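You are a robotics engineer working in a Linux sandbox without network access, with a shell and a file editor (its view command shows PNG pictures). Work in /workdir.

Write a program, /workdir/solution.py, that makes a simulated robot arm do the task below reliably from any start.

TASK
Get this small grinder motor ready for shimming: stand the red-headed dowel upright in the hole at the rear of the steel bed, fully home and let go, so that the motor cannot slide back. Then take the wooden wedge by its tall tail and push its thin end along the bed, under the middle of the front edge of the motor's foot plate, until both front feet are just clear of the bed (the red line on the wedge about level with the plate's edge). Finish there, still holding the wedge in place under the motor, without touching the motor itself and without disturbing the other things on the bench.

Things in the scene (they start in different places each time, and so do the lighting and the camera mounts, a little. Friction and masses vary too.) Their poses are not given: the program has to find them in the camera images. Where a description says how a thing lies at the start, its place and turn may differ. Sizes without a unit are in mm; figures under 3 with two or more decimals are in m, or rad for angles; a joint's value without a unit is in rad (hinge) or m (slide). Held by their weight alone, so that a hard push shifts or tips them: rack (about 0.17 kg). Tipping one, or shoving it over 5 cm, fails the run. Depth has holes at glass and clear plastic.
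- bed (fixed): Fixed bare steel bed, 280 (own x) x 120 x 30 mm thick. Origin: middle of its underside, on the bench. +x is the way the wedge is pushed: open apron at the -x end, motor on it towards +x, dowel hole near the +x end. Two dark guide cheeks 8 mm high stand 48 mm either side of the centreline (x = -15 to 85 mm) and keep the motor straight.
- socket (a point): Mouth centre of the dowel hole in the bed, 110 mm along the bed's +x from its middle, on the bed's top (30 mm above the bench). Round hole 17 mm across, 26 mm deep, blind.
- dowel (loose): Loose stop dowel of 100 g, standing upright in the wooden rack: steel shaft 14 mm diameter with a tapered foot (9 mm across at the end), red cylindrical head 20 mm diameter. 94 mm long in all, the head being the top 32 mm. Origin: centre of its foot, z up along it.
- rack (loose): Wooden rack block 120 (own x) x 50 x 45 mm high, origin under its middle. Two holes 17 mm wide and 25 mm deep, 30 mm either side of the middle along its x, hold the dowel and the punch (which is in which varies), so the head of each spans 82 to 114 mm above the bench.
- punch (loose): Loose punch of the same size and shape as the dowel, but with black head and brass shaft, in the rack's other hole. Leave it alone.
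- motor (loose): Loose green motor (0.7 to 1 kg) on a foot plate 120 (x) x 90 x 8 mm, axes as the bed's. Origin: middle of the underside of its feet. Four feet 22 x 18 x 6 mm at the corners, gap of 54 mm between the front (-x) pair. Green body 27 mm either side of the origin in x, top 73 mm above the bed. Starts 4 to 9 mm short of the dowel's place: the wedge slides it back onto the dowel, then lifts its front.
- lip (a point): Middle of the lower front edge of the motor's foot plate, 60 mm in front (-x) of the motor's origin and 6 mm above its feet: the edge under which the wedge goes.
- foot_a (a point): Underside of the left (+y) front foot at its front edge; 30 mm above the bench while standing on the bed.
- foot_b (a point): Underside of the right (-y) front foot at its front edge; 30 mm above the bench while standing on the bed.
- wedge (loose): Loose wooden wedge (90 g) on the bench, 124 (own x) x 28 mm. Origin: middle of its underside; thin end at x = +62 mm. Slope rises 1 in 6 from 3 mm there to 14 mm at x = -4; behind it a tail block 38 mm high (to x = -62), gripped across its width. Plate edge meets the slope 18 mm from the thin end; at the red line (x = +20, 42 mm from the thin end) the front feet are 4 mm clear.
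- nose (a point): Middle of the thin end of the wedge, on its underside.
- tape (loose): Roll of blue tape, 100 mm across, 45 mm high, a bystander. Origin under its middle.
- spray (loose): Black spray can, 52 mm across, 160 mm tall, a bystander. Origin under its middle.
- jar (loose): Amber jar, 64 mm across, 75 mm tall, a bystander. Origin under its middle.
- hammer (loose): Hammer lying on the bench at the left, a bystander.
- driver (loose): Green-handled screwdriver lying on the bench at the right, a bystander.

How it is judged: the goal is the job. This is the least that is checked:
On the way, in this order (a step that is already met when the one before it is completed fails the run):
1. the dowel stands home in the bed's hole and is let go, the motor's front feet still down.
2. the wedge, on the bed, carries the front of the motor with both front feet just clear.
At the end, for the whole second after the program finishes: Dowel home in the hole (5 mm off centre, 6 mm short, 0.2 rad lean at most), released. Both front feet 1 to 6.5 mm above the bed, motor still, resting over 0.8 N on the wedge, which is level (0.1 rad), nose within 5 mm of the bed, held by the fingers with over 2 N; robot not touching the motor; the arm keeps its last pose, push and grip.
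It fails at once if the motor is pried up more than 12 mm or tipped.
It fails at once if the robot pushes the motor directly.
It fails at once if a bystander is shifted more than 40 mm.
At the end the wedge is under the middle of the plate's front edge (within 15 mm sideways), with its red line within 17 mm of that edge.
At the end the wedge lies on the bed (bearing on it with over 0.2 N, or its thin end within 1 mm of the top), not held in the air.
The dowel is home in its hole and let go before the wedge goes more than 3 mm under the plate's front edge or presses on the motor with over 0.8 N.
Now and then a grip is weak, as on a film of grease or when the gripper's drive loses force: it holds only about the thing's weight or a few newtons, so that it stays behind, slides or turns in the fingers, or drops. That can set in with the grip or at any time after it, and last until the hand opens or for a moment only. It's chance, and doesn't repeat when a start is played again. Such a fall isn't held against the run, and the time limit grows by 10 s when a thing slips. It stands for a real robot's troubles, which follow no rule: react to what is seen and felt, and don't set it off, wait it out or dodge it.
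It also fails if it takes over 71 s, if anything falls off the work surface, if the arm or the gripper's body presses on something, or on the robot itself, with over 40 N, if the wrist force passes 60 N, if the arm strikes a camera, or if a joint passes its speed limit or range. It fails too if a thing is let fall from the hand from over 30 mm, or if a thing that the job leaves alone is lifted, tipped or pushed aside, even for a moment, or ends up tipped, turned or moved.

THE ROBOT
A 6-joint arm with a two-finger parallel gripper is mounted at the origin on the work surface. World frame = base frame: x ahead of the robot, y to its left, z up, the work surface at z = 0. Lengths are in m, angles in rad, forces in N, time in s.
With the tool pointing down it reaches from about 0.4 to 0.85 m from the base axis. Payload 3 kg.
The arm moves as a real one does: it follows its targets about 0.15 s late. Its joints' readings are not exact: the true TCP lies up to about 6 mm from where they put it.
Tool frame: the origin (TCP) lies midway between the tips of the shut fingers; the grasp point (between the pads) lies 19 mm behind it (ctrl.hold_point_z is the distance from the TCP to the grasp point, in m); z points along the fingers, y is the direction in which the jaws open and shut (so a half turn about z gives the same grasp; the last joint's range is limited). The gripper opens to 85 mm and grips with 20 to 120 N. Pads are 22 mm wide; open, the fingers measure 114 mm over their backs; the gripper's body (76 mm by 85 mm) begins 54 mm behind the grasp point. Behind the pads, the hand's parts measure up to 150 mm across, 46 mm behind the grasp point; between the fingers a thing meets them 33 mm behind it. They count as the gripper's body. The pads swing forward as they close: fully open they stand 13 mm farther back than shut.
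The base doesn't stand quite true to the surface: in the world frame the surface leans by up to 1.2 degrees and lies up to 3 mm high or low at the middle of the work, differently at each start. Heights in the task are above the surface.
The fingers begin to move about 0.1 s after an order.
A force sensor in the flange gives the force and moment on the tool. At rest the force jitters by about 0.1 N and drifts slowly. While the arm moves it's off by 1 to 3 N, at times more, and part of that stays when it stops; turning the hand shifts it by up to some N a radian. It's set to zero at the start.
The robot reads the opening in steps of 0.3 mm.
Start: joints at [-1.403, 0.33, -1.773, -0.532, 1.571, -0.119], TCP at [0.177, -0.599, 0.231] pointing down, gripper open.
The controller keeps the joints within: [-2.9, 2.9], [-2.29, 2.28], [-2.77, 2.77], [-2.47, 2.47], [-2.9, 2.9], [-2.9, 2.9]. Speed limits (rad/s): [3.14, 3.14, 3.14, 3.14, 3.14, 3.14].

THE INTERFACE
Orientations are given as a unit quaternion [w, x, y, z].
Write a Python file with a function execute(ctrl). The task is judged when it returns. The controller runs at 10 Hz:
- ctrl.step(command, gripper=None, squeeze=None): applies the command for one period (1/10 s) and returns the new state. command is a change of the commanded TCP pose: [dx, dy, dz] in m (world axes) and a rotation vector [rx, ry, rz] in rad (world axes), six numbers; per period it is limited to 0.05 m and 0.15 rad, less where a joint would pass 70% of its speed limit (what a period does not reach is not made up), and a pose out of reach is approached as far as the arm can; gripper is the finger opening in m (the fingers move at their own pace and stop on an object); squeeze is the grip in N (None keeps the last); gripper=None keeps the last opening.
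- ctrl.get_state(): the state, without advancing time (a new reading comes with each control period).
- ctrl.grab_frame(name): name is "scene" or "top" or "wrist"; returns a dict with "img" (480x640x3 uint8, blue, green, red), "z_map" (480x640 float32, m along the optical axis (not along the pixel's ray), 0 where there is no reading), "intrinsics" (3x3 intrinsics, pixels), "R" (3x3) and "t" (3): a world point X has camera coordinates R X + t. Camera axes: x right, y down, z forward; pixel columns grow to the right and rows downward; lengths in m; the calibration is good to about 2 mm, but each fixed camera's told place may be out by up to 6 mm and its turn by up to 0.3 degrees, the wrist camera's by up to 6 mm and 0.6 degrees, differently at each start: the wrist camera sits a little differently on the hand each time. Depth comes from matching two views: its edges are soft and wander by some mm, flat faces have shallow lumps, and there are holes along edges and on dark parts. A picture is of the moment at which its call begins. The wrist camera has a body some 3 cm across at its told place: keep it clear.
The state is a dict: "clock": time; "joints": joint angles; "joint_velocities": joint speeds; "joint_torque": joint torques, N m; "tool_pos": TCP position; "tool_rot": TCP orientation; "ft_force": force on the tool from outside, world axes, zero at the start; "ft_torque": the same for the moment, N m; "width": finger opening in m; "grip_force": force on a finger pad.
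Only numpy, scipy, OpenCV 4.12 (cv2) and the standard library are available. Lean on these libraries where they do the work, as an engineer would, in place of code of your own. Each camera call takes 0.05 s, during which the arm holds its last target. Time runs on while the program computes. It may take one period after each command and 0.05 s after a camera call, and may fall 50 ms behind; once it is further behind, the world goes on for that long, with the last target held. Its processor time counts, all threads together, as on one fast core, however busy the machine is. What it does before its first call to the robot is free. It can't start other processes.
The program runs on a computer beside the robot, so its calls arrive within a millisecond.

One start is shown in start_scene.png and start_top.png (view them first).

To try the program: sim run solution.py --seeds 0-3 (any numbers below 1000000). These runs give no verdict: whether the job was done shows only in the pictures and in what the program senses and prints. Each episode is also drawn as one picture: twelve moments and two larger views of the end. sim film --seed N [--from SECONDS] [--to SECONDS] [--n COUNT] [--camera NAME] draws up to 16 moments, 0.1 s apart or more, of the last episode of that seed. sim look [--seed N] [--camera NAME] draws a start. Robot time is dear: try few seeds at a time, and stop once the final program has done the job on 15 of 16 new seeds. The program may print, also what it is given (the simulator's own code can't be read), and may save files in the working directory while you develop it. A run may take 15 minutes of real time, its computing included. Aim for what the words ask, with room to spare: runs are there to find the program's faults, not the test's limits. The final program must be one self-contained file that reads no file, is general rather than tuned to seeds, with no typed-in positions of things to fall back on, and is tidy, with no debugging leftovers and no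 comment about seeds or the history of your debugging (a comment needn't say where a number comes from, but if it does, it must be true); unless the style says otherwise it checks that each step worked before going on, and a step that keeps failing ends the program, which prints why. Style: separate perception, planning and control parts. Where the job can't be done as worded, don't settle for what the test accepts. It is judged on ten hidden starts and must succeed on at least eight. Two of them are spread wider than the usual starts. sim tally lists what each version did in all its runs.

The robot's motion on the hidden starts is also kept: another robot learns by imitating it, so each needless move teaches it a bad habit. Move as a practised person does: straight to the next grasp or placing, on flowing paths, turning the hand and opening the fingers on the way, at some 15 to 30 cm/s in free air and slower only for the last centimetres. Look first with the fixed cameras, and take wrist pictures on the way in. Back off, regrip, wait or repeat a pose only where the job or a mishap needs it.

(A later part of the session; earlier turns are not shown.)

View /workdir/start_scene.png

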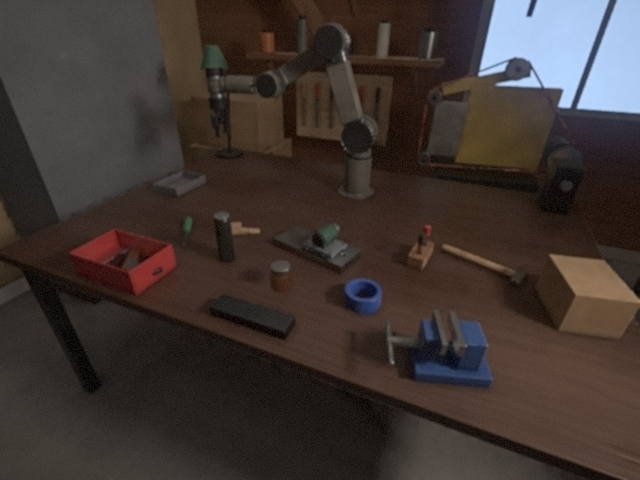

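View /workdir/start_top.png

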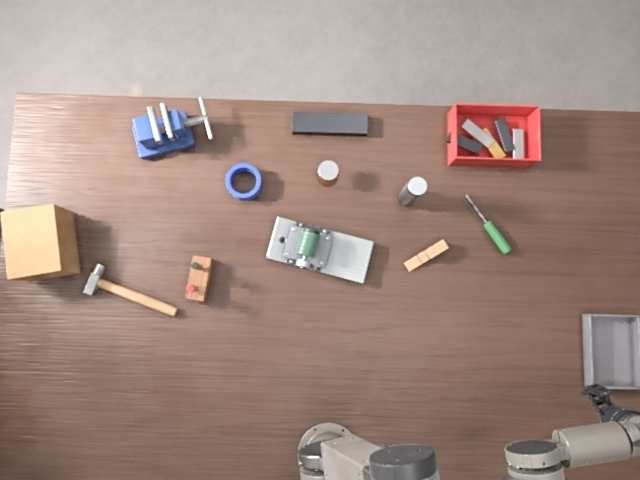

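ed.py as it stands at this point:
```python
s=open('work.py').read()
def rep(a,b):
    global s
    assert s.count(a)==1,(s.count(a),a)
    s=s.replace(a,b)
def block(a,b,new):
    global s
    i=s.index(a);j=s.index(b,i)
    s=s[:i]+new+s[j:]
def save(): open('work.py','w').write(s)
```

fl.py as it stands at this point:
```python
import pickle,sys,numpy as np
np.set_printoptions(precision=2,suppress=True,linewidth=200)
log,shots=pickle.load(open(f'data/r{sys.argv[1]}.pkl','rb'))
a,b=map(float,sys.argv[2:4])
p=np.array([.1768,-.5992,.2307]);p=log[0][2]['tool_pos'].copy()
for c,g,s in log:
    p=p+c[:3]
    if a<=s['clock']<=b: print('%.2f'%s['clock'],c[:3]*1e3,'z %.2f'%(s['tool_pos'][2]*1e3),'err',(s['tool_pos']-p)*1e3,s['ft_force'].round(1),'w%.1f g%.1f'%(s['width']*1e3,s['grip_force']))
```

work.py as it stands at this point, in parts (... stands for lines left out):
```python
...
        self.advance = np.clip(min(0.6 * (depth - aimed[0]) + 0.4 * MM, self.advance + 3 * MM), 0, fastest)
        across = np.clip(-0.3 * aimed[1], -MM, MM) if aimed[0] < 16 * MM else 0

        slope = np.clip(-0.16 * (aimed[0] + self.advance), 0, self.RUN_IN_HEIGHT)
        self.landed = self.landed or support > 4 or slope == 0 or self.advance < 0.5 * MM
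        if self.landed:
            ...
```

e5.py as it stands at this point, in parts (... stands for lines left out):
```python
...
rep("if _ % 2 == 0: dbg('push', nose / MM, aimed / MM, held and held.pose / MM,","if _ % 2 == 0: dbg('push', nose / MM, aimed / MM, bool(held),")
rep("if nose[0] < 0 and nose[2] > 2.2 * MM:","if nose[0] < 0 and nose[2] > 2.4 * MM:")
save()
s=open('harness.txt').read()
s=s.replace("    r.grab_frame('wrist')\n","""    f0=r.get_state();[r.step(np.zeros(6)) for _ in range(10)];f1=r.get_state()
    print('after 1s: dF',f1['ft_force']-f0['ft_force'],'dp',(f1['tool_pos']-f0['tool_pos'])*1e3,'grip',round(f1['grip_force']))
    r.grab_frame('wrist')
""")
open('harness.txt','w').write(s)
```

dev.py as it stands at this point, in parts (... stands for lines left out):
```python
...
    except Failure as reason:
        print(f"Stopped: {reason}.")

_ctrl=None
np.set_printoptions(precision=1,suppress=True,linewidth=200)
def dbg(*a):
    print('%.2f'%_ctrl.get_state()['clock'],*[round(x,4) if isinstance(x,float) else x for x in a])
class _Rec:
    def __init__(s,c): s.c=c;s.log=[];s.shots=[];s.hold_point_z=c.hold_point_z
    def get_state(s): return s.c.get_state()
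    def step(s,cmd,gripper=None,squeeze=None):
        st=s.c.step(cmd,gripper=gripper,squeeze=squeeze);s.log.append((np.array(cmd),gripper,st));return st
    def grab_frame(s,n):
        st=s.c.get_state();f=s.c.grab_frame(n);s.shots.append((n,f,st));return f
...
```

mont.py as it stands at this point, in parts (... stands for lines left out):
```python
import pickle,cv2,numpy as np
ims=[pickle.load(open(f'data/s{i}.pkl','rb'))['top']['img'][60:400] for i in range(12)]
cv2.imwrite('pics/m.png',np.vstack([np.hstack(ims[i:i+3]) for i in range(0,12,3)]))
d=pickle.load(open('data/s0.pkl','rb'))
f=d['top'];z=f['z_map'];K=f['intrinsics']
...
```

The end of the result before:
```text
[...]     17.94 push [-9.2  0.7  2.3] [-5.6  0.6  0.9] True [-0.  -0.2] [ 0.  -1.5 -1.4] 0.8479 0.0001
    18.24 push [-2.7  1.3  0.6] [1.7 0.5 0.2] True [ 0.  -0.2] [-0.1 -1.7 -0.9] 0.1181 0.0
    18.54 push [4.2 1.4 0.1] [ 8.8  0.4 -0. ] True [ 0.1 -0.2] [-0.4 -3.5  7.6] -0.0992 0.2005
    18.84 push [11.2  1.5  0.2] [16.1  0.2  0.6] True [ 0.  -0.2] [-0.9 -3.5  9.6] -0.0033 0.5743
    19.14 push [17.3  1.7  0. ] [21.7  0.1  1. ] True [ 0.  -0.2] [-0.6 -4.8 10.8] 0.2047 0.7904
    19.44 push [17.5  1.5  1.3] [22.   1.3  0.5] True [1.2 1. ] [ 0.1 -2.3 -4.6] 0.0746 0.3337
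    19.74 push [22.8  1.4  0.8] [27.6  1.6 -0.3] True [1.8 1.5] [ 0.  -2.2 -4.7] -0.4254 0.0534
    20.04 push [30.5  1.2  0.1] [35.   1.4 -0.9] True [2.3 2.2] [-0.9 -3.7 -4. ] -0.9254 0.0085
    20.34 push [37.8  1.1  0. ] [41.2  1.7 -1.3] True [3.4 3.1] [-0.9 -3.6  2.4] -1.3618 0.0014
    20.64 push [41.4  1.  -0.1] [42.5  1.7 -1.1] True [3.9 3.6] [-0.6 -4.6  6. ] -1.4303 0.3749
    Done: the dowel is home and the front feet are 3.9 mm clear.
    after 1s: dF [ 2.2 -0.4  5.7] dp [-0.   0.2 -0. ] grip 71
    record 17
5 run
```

```bash
cd /workdir; cat > e6.py <<'E'
from ed import *
rep('''np.clip(-0.16 * (aimed[0] + self.advance), 0, self.RUN_IN_HEIGHT)''','''np.clip(-0.16 * (aimed[0] + self.advance + 3 * MM), 0, self.RUN_IN_HEIGHT)''')
save()
s=open('harness.txt').read()
s=s.replace("        st=s.c.step(","""        if FAULT:
            w=s.c.get_state()
            if s.n or (gripper==0 and w['grip_force']>20 and abs(w['width']-FAULT[0])<.004): s.n+=1
            if FAULT[1]<=s.n<FAULT[1]+2: gripper=FAULT[0]+.008
        st=s.c.step(""").replace("s.log=[];","s.log=[];s.n=0;").replace("_ctrl=None\n","_ctrl=None\nFAULT=None\n")
open('harness.txt','w').write(s)
E
python3 e6.py; cat > go.sh <<'E'
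cat work.py harness.txt > dev.py; [ -n "$2" ] && echo "FAULT=$2" >> dev.py
sim run dev.py --seeds $1 | grep -v -E " carry .*False| push " | cut -c1-170
E
bash go.sh 0 "(.02,18)"; bash go.sh 2 "(.028,13)"
```

```text
seed 0: ran (27.35 s, 0.3 s of it while the program computed)
  peaks (forces smoothed over 0.04 s; joint_speed as a share of its limit): {'wrist_N': 29.64, 'joint_speed': 0.38}
  printed:
    4.22 sight dowel [-3.9  3.1  0.9 -0.  -0. ] [ -8.5 -28.8  98. ]
    4.47 sight dowel [ 0.1 -0.5 -0.4 -0.   0. ] [ 0.7 -8.9 61.3]
    5.42 take 0.0192 34.8766 [  0.4   0.4 -58.5  -0.   -2.7]
    5.42 lack [ -9.  -10.   -7.6  -8.8   6.9]
    Trouble setting the dowel: the dowel slipped out of the fingers.
    9.12 search (array([ 733. ,  145.4,    4.6,  179.4, -403.9]), np.float64(0.9861309838187038))
    9.38 search (array([ 733.1,  145.4,    4.7,  181.6, -407.6]), np.float64(0.990127859160909))
    9.53 sight dowel [ 0.2 -0.  -0.  -1.7 -2.2] [-31.5   6.2 141.3]
    9.97 sight dowel [ 0.2 -0.3  0.   4.6  3.1] [ -7.5   2.3 132.5]
    11.32 take 0.0192 36.3928 [  50.5    1.7  -44.    12.4 -716.3]
    11.32 lack [-13.8 -11.5 -11.  -11.6   3.4]
    11.47 steer [ 0.8  0.2  0.3 -0.  -2.6] [ 20.1  30.2 -77.6]
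    12.72 steer [-1.3  0.4  0.2  0.   0.8] [ 6.2 12.5 16.7]
    14.97 inserted [  0.1  -0.3 -26.4] [  50.7    2.1  -44.    15.8 -718.3]
    15.32 released (array([  0.1,  -1. , -26.3]), np.float64(0.009856567993630872))
    17.75 sight wedge [ 4.8 -3.   0.3 10.6 -0. ] [ 35.2  31.  111. ]
    18.00 sight wedge [-0.  -0.  -0.3  0.   0. ] [ 5.5  9.  80.3]
    19.05 take 0.027 69.7433 [24.4  0.4 -9.8 -1.1  7.4]
    20.65 steer [ -0.6   0.2  -0.1 -12.3  -0.5] [-33.5 -13.7  30. ]
    20.90 steer [ 0.3 -0.3  0.1  8.   1.3] [-8.9 -6.8 27.1]
    Done: the dowel is home and the front feet are 3.9 mm clear.
    after 1s: dF [ 0.4 -0.1 -0.1] dp [ 0.   0.2 -0. ] grip 70
    record 18
seed 0 drawn, picture: /workdir/pics/film_34_0.png
1 run
seed 2: ran (29.89 s, 0.29 s of it while the program computed)
  peaks (forces smoothed over 0.04 s; joint_speed as a share of its limit): {'wrist_N': 8.9, 'joint_speed': 0.44}
  printed:
    4.07 sight dowel [-5.3  5.8  0.3  0.  -0. ] [ -9.7 -28.8  91.8]
    4.32 sight dowel [-0.2  0.5 -0.   0.   0. ] [  1.3 -11.3  57.3]
    5.27 take 0.0192 34.6812 [  0.1   0.1 -58.3   0.   -4.7]
    5.27 lack [-6.7 -4.3 -6.9 -4.7 -6.7]
    7.22 steer [ 0.1 -3.6 -0.6 -0.   4.4] [-7.4 32.4 30.2]
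    7.47 steer [-0.   0.1  0.  -0.  -4.8] [ 0.3 14.7 29.7]
    9.32 inserted [ -0.3  -0.7 -25.8] [  0.1   0.1 -58.1   0.   -5.6]
    9.67 released (array([ -0.3,  -0.7, -25.8]), np.float64(0.003404185438599718))
    12.42 sight wedge [ 5.2 -6.6  0.6 63.4  0. ] [ 14.5  46.3 103.8]
    12.82 sight wedge [ -1.2  -0.3   0.1 -10.6   0. ] [-3.6  9.9 59.5]
    13.77 take 0.027 69.193 [25.2 -0.2 -9.2  9.7  4.1]
    Trouble driving the wedge: the wedge slipped out of the fingers.
    17.47 search (array([ 506. , -224.1,   -0. , 1126.7,    1. ]), np.float64(0.0017139736183322556))
    17.72 search None
    18.94 search (array([ 506. , -224.6,    0.3, 1163.4,    1.4]), np.float64(0.012052847900279356))
    19.24 search (array([ 505.7, -224.5,    0.3, 1160.2,    0.2]), np.float64(0.003358407563586324))
    21.99 take 0.027 68.7966 [26.3  0.1 -9.2 -8.9  2.3]
    23.29 steer [ 0.2 -0.1 -0.   4.6 -0.6] [-16.  -25.8  20.2]
    23.44 steer [-0.2  0.2  0.  -9.4 -0.9] [ -7.1 -13.6  23.3]
    Done: the dowel is home and the front feet are 4.0 mm clear.
    after 1s: dF [ 0.2 -0.1  0.3] dp [ 0.   0.1 -0. ] grip 70
    record 19
seed 2 drawn, picture: /workdir/pics/film_35_2.png
1 run
```

View /workdir/pics/film_34_0.png

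```bash
cd /workdir; cat > sh.py <<'E'
import pickle,glob,sys,cv2,numpy as np
def shots(r):
    out=[]
    for f in sorted(glob.glob(f'data/f{r}_*.pkl')):
        out+=[(a,dict(x,z_map=(x['z_map']/2e4).astype('float32')),s) for a,x,s in pickle.load(open(f,'rb'))]
    return out
if __name__=='__main__':
    S=shots(sys.argv[1]);a,b=map(float,sys.argv[2:4]);S=[s for s in S if a<=s[2]['clock']<=b]
    S=[S[int(i)] for i in np.linspace(0,len(S)-1,min(9,len(S)))];ims=[]
    for n,f,s in S:
        im=f['img'].copy();cv2.putText(im,'%.2f'%s['clock'],(5,20),0,.7,(255,255,255));ims.append(im)
    while len(ims)%3: ims.append(ims[0]*0)
    cv2.imwrite('pics/m.png',np.vstack([np.hstack(ims[i:i+3]) for i in range(0,len(ims),3)]))
E
python3 sh.py 18 7.5 15.5; python3 fl.py 18 10.5 15.5 | cut -c1-130; python3 fl.py 19 15 22.3 | cut -c1-130
```

View /workdir/pics/m.png

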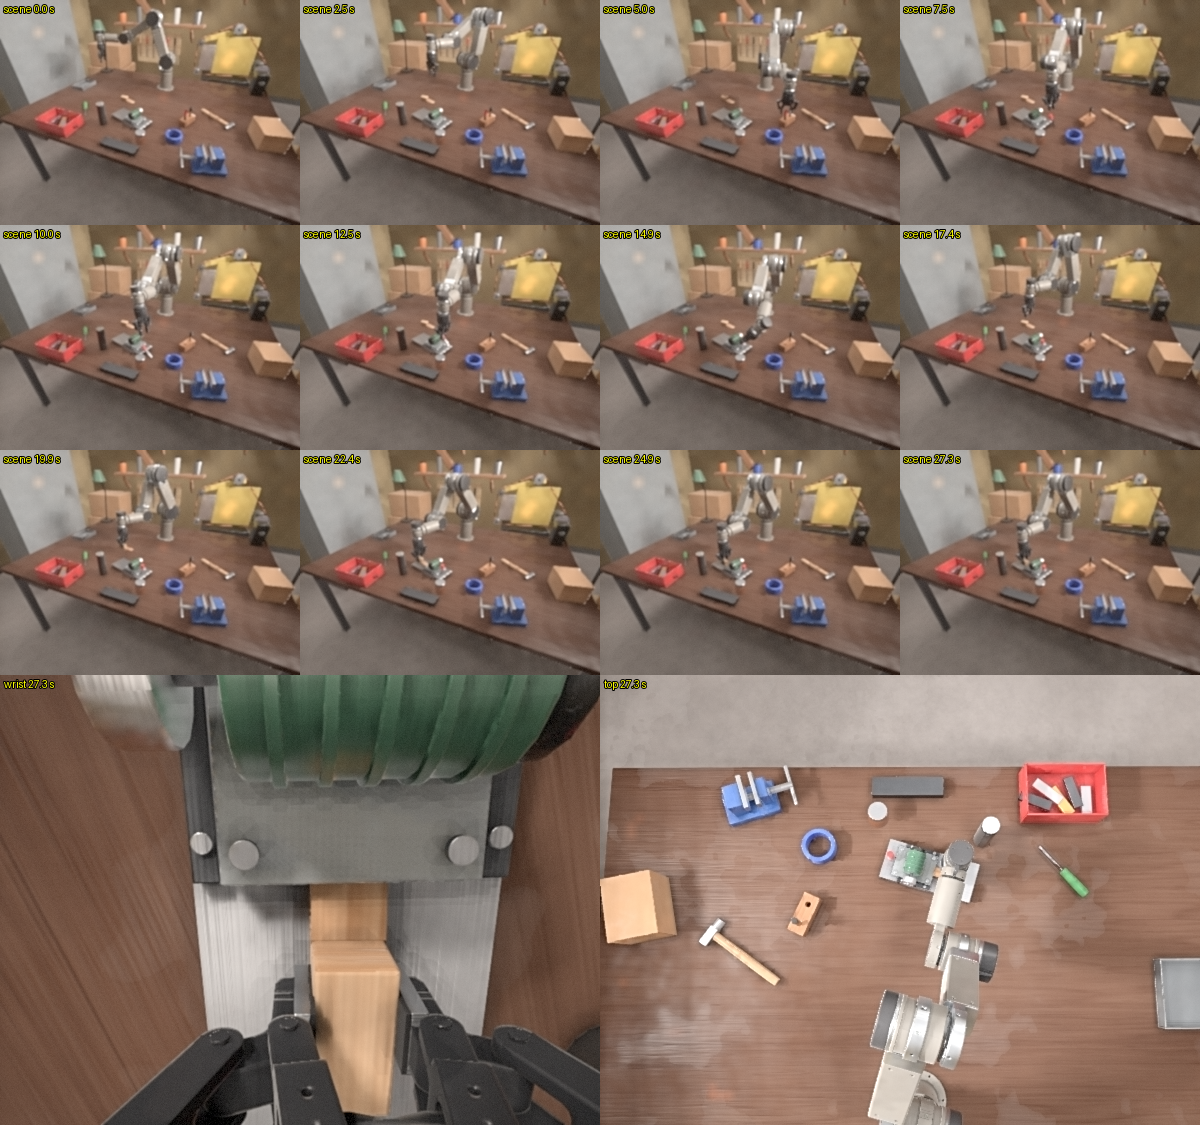

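```text
10.57 [ -0.     0.14 -11.  ] z 71.38 err [ 4.57 -1.54 27.36] [-5.2 -9.3 -0.9] w45.9 g0.0
10.68 [-0.    0.08 -6.6 ] z 57.72 err [ 3.98 -1.56 20.31] [-4.9 -9.3 -0.6] w45.9 g0.0
10.78 [-0.    0.04 -2.84] z 46.92 err [ 2.92 -1.53 12.35] [-5.9 -9.5 -1.2] w45.9 g0.0
10.88 [-0.    0.01 -0.64] z 40.04 err [ 1.62 -1.44  6.11] [-5.6 -9.1 -2. ] w45.9 g0.0
10.97 [0. 0. 0.] z 36.79 err [ 0.92 -1.4   2.86] [-4.7 -9.4 -1.8] w45.9 g0.0
11.07 [0. 0. 0.] z 37.24 err [ 1.68 -1.5   3.31] [ -1.4 -12.2  14. ] w32.8 g8.1
11.18 [0. 0. 0.] z 37.95 err [ 2.2  -1.33  4.02] [ -7.3 -13.7  28.2] w19.2 g36.7
11.28 [0. 0. 0.] z 37.97 err [ 2.22 -1.35  4.05] [ -7.4 -14.2  27. ] w19.2 g36.4
11.43 [ 0.   -0.01  0.64] z 37.98 err [ 2.23 -1.33  3.41] [ -7.  -14.3  27.3] w19.2 g36.4
11.57 [0.19 0.02 2.91] z 37.97 err [ 2.03 -1.35  0.49] [ -7.2 -14.4  27.2] w19.2 g36.4
11.68 [0.39 0.03 6.74] z 38.12 err [ 1.63 -1.38 -6.1 ] [ -6.9 -13.2  16.9] w19.2 g33.9
11.78 [ 0.12 -0.21 11.07] z 39.38 err [  0.08  -1.04 -15.91] [-5.  -9.1 -3.6] w18.9 g34.2
11.88 [-0.32 -0.75 14.75] z 48.25 err [ -0.02  -0.26 -21.79] [-5.4 -9.8 -3.3] w18.9 g34.2
12.03 [-0.74 -1.53 16.95] z 65.53 err [  0.18  -1.37 -21.46] [ -4.8 -10.1  -3.4] w18.9 g34.1
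12.18 [-1.24 -2.4  16.93] z 79.59 err [ -1.85  -0.1  -24.33] [-5.1 -9.2 -4. ] w18.9 g34.1
12.28 [-1.66 -3.12 14.72] z 92.01 err [ -1.02   0.91 -26.63] [-5.6 -8.1 -2.4] w18.9 g34.2
12.38 [-1.91 -3.51 10.96] z 105.87 err [ -0.16   1.75 -23.74] [-5.5 -9.  -2.4] w18.9 g34.2
12.47 [-1.99 -3.59  6.56] z 117.65 err [  0.21   2.15 -18.51] [-5.8 -8.6  0.3] w18.9 g34.2
12.57 [-1.99 -3.54  2.8 ] z 125.93 err [  0.22   2.21 -13.03] [-4.9 -7.9 -0.1] w18.9 g34.2
12.68 [-1.99 -3.51  0.6 ] z 132.31 err [ 0.23  2.09 -7.26] [-5.9 -9.6 -1. ] w18.9 g34.2
12.82 [-2.24 -3.28 -0.  ] z 140.15 err [0.97 1.59 0.58] [-4.8 -9.4  0.8] w18.9 g34.2
12.93 [-2.32 -2.73 -1.62] z 140.54 err [1.38 1.19 2.59] [-4.5 -9.7  0.7] w18.9 g34.2
13.03 [-1.57 -2.02 -5.99] z 139.26 err [0.79 0.48 7.3 ] [-4.8 -9.9  1.8] w18.9 g34.2
13.12 [-0.75 -1.2  -8.7 ] z 135.17 err [-0.2  -0.43 11.91] [-5.3 -8.8  3.1] w18.9 g34.2
13.22 [-0.32 -0.48 -6.52] z 128.47 err [-1.04 -1.4  11.72] [-5.2 -9.1  2. ] w18.9 g34.2
13.32 [-0.07 -0.08 -3.51] z 121.87 err [-1.19 -2.    8.64] [-4.9 -9.2  2. ] w18.9 g34.2
13.43 [-0.    0.04 -3.19] z 116.78 err [-0.8  -1.69  6.73] [-4.8 -7.5  2.6] w18.9 g34.2
13.53 [-0.    0.05 -3.7 ] z 112.27 err [-1.24 -1.3   5.93] [-5.  -7.8  2.5] w18.9 g34.2
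13.62 [-0.    0.05 -3.7 ] z 108.01 err [-1.87 -1.04  5.37] [-5.3 -9.2  1.2] w18.9 g34.2
13.72 [-0.    0.05 -3.7 ] z 105.56 err [-0.12 -0.55  6.62] [-5.2 -8.4  2.1] w18.9 g34.2
13.82 [-0.    0.05 -3.7 ] z 102.99 err [ 1.28 -0.21  7.74] [-5.5 -8.6  2.2] w18.9 g34.2
13.93 [-0.    0.05 -3.7 ] z 99.80 err [ 1.95 -0.03  8.25] [-5.3 -9.3  2.9] w18.9 g34.2
14.03 [-0.    0.05 -3.7 ] z 95.08 err [ 1.14 -0.14  7.24] [-5.3 -8.7  2. ] w18.9 g34.2
14.12 [-0.    0.05 -3.7 ] z 90.82 err [ 0.69 -0.18  6.68] [-4.8 -8.1  2.4] w18.9 g34.2
14.22 [-0.    0.05 -3.7 ] z 86.81 err [ 0.43 -0.23  6.37] [-4.9 -7.8  2.4] w18.9 g34.2
14.32 [-0.    0.04 -3.19] z 82.97 err [ 0.26 -0.25  5.72] [-4.7 -8.4  2. ] w18.9 g34.2
14.43 [-0.    0.02 -1.85] z 79.58 err [ 0.14 -0.26  4.18] [-5.  -8.8  2. ] w18.9 g34.2
14.53 [-0.    0.01 -0.51] z 77.19 err [ 0.05 -0.25  2.3 ] [-4.9 -8.5  2.8] w18.9 g34.2
14.62 [-0.    0.01 -0.5 ] z 75.98 err [ 0.05 -0.24  1.59] [-4.9 -9.1  1.8] w18.9 g34.2
14.72 [-0.    0.01 -0.5 ] z 75.32 err [ 0.07 -0.24  1.43] [-5.  -8.7  2. ] w18.9 g34.2
14.82 [-0.    0.01 -0.5 ] z 75.16 err [ 0.32 -0.33  1.76] [-5.7 -8.1  6.3] w18.9 g34.6
14.93 [-0.    0.01 -0.5 ] z 75.09 err [ 0.61 -0.39  2.2 ] [-6.3 -8.3 10.8] w18.9 g35.1
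15.07 [ 0.59 -0.4   2.21] z 75.08 err [ 0.28 -0.05 -0.02] [-7.2 -7.9 13.5] w18.9 g35.4
15.18 [0. 0. 0.] z 74.99 err [ 0.22 -0.04 -0.11] [-5.1 -8.3  3.8] w32.2 g0.0
15.28 [0. 0. 0.] z 74.97 err [ 0.21 -0.04 -0.13] [-4.8 -8.7  3.4] w45.6 g0.0
15.43 [ 0.   -0.01  0.57] z 74.98 err [ 0.21 -0.02 -0.68] [-4.8 -8.8  3.5] w45.9 g0.0
15.07 [ 9.95 21.94  0.37] z 59.37 err [-15.15 -32.06  -1.14] [-2.5  1.   0.1] w27.0 g68.7
15.17 [ 9.95 21.94  0.37] z 59.22 err [-15.74 -31.75  -1.66] [-2.7  1.9 -0.5] w35.9 g0.0
15.27 [ 5.97 13.16  0.22] z 59.70 err [-12.08 -23.69  -1.4 ] [-3.1  1.6 -0.2] w35.9 g0.0
15.37 [1.99 4.39 0.07] z 59.99 err [ -7.09 -12.2   -1.18] [-1.7  3.2  0.6] w22.8 g0.0
15.47 [0. 0. 0.] z 60.82 err [-2.81 -3.94 -0.35] [-1.9  1.8  1.1] w7.8 g0.0
15.57 [0. 0. 0.] z 61.23 err [-1.23 -1.04  0.06] [-2.2  2.3  0.7] w21.1 g0.0
15.67 [0. 0. 0.] z 61.54 err [-0.64 -0.37  0.37] [-1.5  1.9  0.2] w35.9 g0.0
15.77 [0. 0. 0.] z 61.68 err [-0.45 -0.25  0.5 ] [-1.9  1.9  0.2] w50.9 g0.0
15.87 [0. 0. 0.] z 61.81 err [-0.31 -0.25  0.64] [-2.3  2.2 -0. ] w53.9 g0.0
15.97 [0. 0. 0.] z 61.89 err [-0.23 -0.28  0.72] [-1.9  1.5 -0.1] w53.9 g0.0
16.12 [-0.   -0.01  0.65] z 61.93 err [-0.17 -0.22  0.11] [-2.2  1.6  0.6] w53.9 g0.0
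16.22 [-0.02 -0.04  2.85] z 62.06 err [-0.09 -0.13 -2.61] [-2.5  1.4 -0.5] w53.9 g0.0
16.32 [-0.04 -0.09  6.61] z 65.48 err [ 1.01 -0.49 -5.8 ] [-1.6  1.6  0.5] w53.9 g0.0
16.42 [-0.07 -0.16 11.02] z 69.86 err [  0.14   0.37 -12.44] [-1.1  1.5 -0.4] w53.9 g0.0
16.52 [-0.09 -0.21 14.78] z 77.79 err [ -1.16   1.38 -19.29] [-1.7  0.4 -0.4] w53.9 g0.0
16.62 [-0.1  -0.24 16.99] z 89.79 err [ -1.76   2.   -24.28] [-2.3  1.9 -1.5] w53.9 g0.0
16.72 [-0.1  -0.24 16.99] z 105.19 err [ -1.44   2.15 -25.86] [-2.3  0.6 -0.4] w53.9 g0.0
16.82 [-0.09 -0.21 14.78] z 121.47 err [ -1.22   2.26 -24.37] [-3.   0.9  0.6] w53.9 g0.0
16.92 [-0.07 -0.16 11.02] z 136.63 err [ -1.09   2.39 -20.23] [-1.1  0.4  1.9] w53.9 g0.0
17.02 [-0.04 -0.09  6.61] z 148.99 err [ -1.08   2.47 -14.47] [-0.7  1.7  0.1] w53.9 g0.0
17.12 [-0.02 -0.04  2.85] z 157.65 err [-1.01  2.49 -8.66] [-1.7  2.8 -0.1] w53.9 g0.0
17.22 [-0.   -0.01  0.65] z 163.14 err [-0.44  2.2  -3.82] [-1.9  2.   0. ] w53.9 g0.0
17.32 [0. 0. 0.] z 165.71 err [-0.02  1.96 -1.25] [-1.7  2.   0.2] w53.9 g0.0
17.42 [0. 0. 0.] z 166.66 err [ 0.23  1.78 -0.3 ] [-1.7  1.9 -0.3] w53.9 g0.0
17.57 [0. 0. 0.] z 167.14 err [0.26 1.29 0.18] [-1.5  1.6 -0.7] w53.9 g0.0
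17.67 [0. 0. 0.] z 167.29 err [0.32 1.15 0.33] [-1.8  1.3 -0.7] w53.9 g0.0
17.92 [-0.57 -0.66 -0.01] z 167.47 err [0.95 1.67 0.52] [-1.8  1.4 -0.2] w53.9 g0.0
18.02 [-2.51 -2.91 -0.06] z 167.77 err [3.   3.28 0.88] [-1.7  0.8  0.3] w53.9 g0.0
18.12 [-5.26 -6.1  -0.12] z 168.93 err [7.22 6.15 2.16] [-1.   2.6 -0.3] w53.9 g0.0
18.22 [-7.2  -8.35 -0.16] z 169.80 err [11.02  8.99  3.18] [-0.5  1.6  0.6] w53.9 g0.0
18.32 [-7.2  -8.35 -0.16] z 167.92 err [10.67 11.02  1.47] [-0.2  2.1  0.4] w53.9 g0.0
18.42 [-5.26 -6.1  -0.12] z 167.22 err [8.75 9.56 0.89] [-2.1  1.4 -0.3] w53.9 g0.0
18.52 [-2.51 -2.91 -0.06] z 167.07 err [5.52 5.91 0.79] [-1.4  2.7 -1.4] w53.9 g0.0
18.62 [-0.57 -0.66 -0.01] z 166.92 err [2.32 2.32 0.66] [-2.5  1.4 -0.2] w53.9 g0.0
18.72 [0. 0. 0.] z 166.83 err [0.56 0.37 0.57] [-1.5  1.6 -0.2] w53.9 g0.0
18.82 [0. 0. 0.] z 166.83 err [ 0.02 -0.22  0.57] [-1.3  2.1  0.1] w53.9 g0.0
19.04 [0. 0. 0.] z 166.80 err [-0.14 -0.36  0.54] [-1.4  2.   0.2] w53.9 g0.0
19.14 [0. 0. 0.] z 166.79 err [-0.14 -0.35  0.53] [-1.8  2.1  0. ] w53.9 g0.0
19.34 [ 0.02 -0.02 -0.35] z 166.82 err [-0.15 -0.35  0.91] [-1.4  2.  -0. ] w53.9 g0.0
19.44 [ 0.08 -0.07 -1.54] z 166.93 err [-0.14 -0.34  2.56] [-1.1  2.  -0.5] w53.9 g0.0
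19.54 [ 0.18 -0.17 -3.57] z 167.42 err [ 0.04 -0.42  6.61] [-1.8  2.4 -0.5] w53.9 g0.0
19.64 [ 0.3  -0.29 -5.95] z 166.00 err [ 0.27 -0.48 11.15] [-1.6  1.4 -0. ] w53.9 g0.0
19.74 [ 0.41 -0.39 -7.98] z 160.00 err [-0.08 -0.15 13.12] [-1.8  1.9  0.2] w53.9 g0.0
19.84 [ 0.47 -0.44 -9.17] z 151.97 err [-0.34  0.14 14.27] [-2.3  0.6  0.6] w53.9 g0.0
19.94 [ 0.48 -0.46 -9.52] z 142.87 err [-0.46  0.37 14.68] [-1.4  2.5 -0.3] w53.9 g0.0
20.04 [ 0.48 -0.46 -9.52] z 133.57 err [-0.45  0.5  14.9 ] [-2.2  1.7  0.1] w53.9 g0.0
20.14 [ 0.48 -0.46 -9.52] z 124.12 err [-0.57  0.28 14.98] [-1.1  1.9  0.4] w53.9 g0.0
20.24 [ 0.48 -0.46 -9.52] z 114.66 err [-0.67  0.04 15.03] [-1.2  1.7 -0.3] w53.9 g0.0
20.34 [ 0.48 -0.46 -9.52] z 105.16 err [-0.69 -0.02 15.05] [-1.2  0.6 -0.2] w53.9 g0.0
20.44 [ 0.48 -0.46 -9.52] z 95.65 err [-0.7  -0.03 15.06] [-1.5  1.9  1. ] w53.9 g0.0
20.54 [ 0.48 -0.46 -9.52] z 86.12 err [-0.7  -0.01 15.05] [-1.6  1.6 -0.8] w53.9 g0.0
20.64 [ 0.48 -0.46 -9.52] z 76.63 err [-0.69 -0.03 15.07] [-1.7  2.3  0.2] w53.9 g0.0
20.74 [ 0.48 -0.46 -9.52] z 67.11 err [-0.7  -0.02 15.08] [-1.7  2.1  0.9] w53.9 g0.0
20.84 [ 0.48 -0.46 -9.52] z 57.37 err [-0.99  0.19 14.85] [-2.1  1.2  0.1] w53.9 g0.0
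20.94 [ 0.48 -0.46 -9.52] z 47.28 err [-1.72  0.71 14.29] [-2.   0.7  0.1] w53.9 g0.0
21.04 [ 0.47 -0.44 -9.17] z 36.95 err [-2.88  1.49 13.12] [-2.   2.9  1.1] w53.9 g0.0
21.14 [ 0.41 -0.39 -7.98] z 26.71 err [-4.26  2.45 10.87] [-2.6  1.4 -0.5] w53.9 g0.0
21.24 [ 0.3  -0.29 -5.95] z 18.98 err [-3.19  1.75  9.08] [-2.3  2.9 -0.4] w53.9 g0.0
21.34 [ 0.18 -0.17 -3.57] z 12.85 err [-2.07  0.97  6.52] [-1.8  1.6  0.3] w53.9 g0.0
21.44 [ 0.08 -0.07 -1.54] z 8.62 err [-1.29  0.43  3.83] [-1.8  1.2 -0.3] w53.9 g0.0
21.54 [ 0.02 -0.02 -0.35] z 6.24 err [-0.8  0.1  1.8] [-1.6  1.9 -0. ] w53.9 g0.0
21.64 [0. 0. 0.] z 5.29 err [-0.48 -0.11  0.85] [-1.6  1.3  0.2] w53.9 g0.0
21.74 [0. 0. 0.] z 5.03 err [-0.31 -0.23  0.59] [-1.7  1.4  0.2] w40.9 g0.0
21.84 [0. 0. 0.] z 5.20 err [-0.06 -0.4   0.76] [-0.1  0.2  3.1] w27.0 g68.9
21.94 [0. 0. 0.] z 5.23 err [-0.01 -0.44  0.79] [-1.6  0.8 -0.6] w27.0 g68.8
22.09 [-0.   -0.01  0.51] z 5.23 err [-0.   -0.46  0.27] [-1.4  0.5 -0.8] w27.0 g68.8
22.19 [-0.01 -0.03  2.26] z 5.23 err [ 0.02 -0.42 -1.98] [-1.8  0.9 -0.9] w27.0 g68.8
22.29 [0.31 0.63 5.26] z 5.54 err [-0.24 -1.09 -6.93] [-1.3  1.  -0.9] w27.0 g68.8
```

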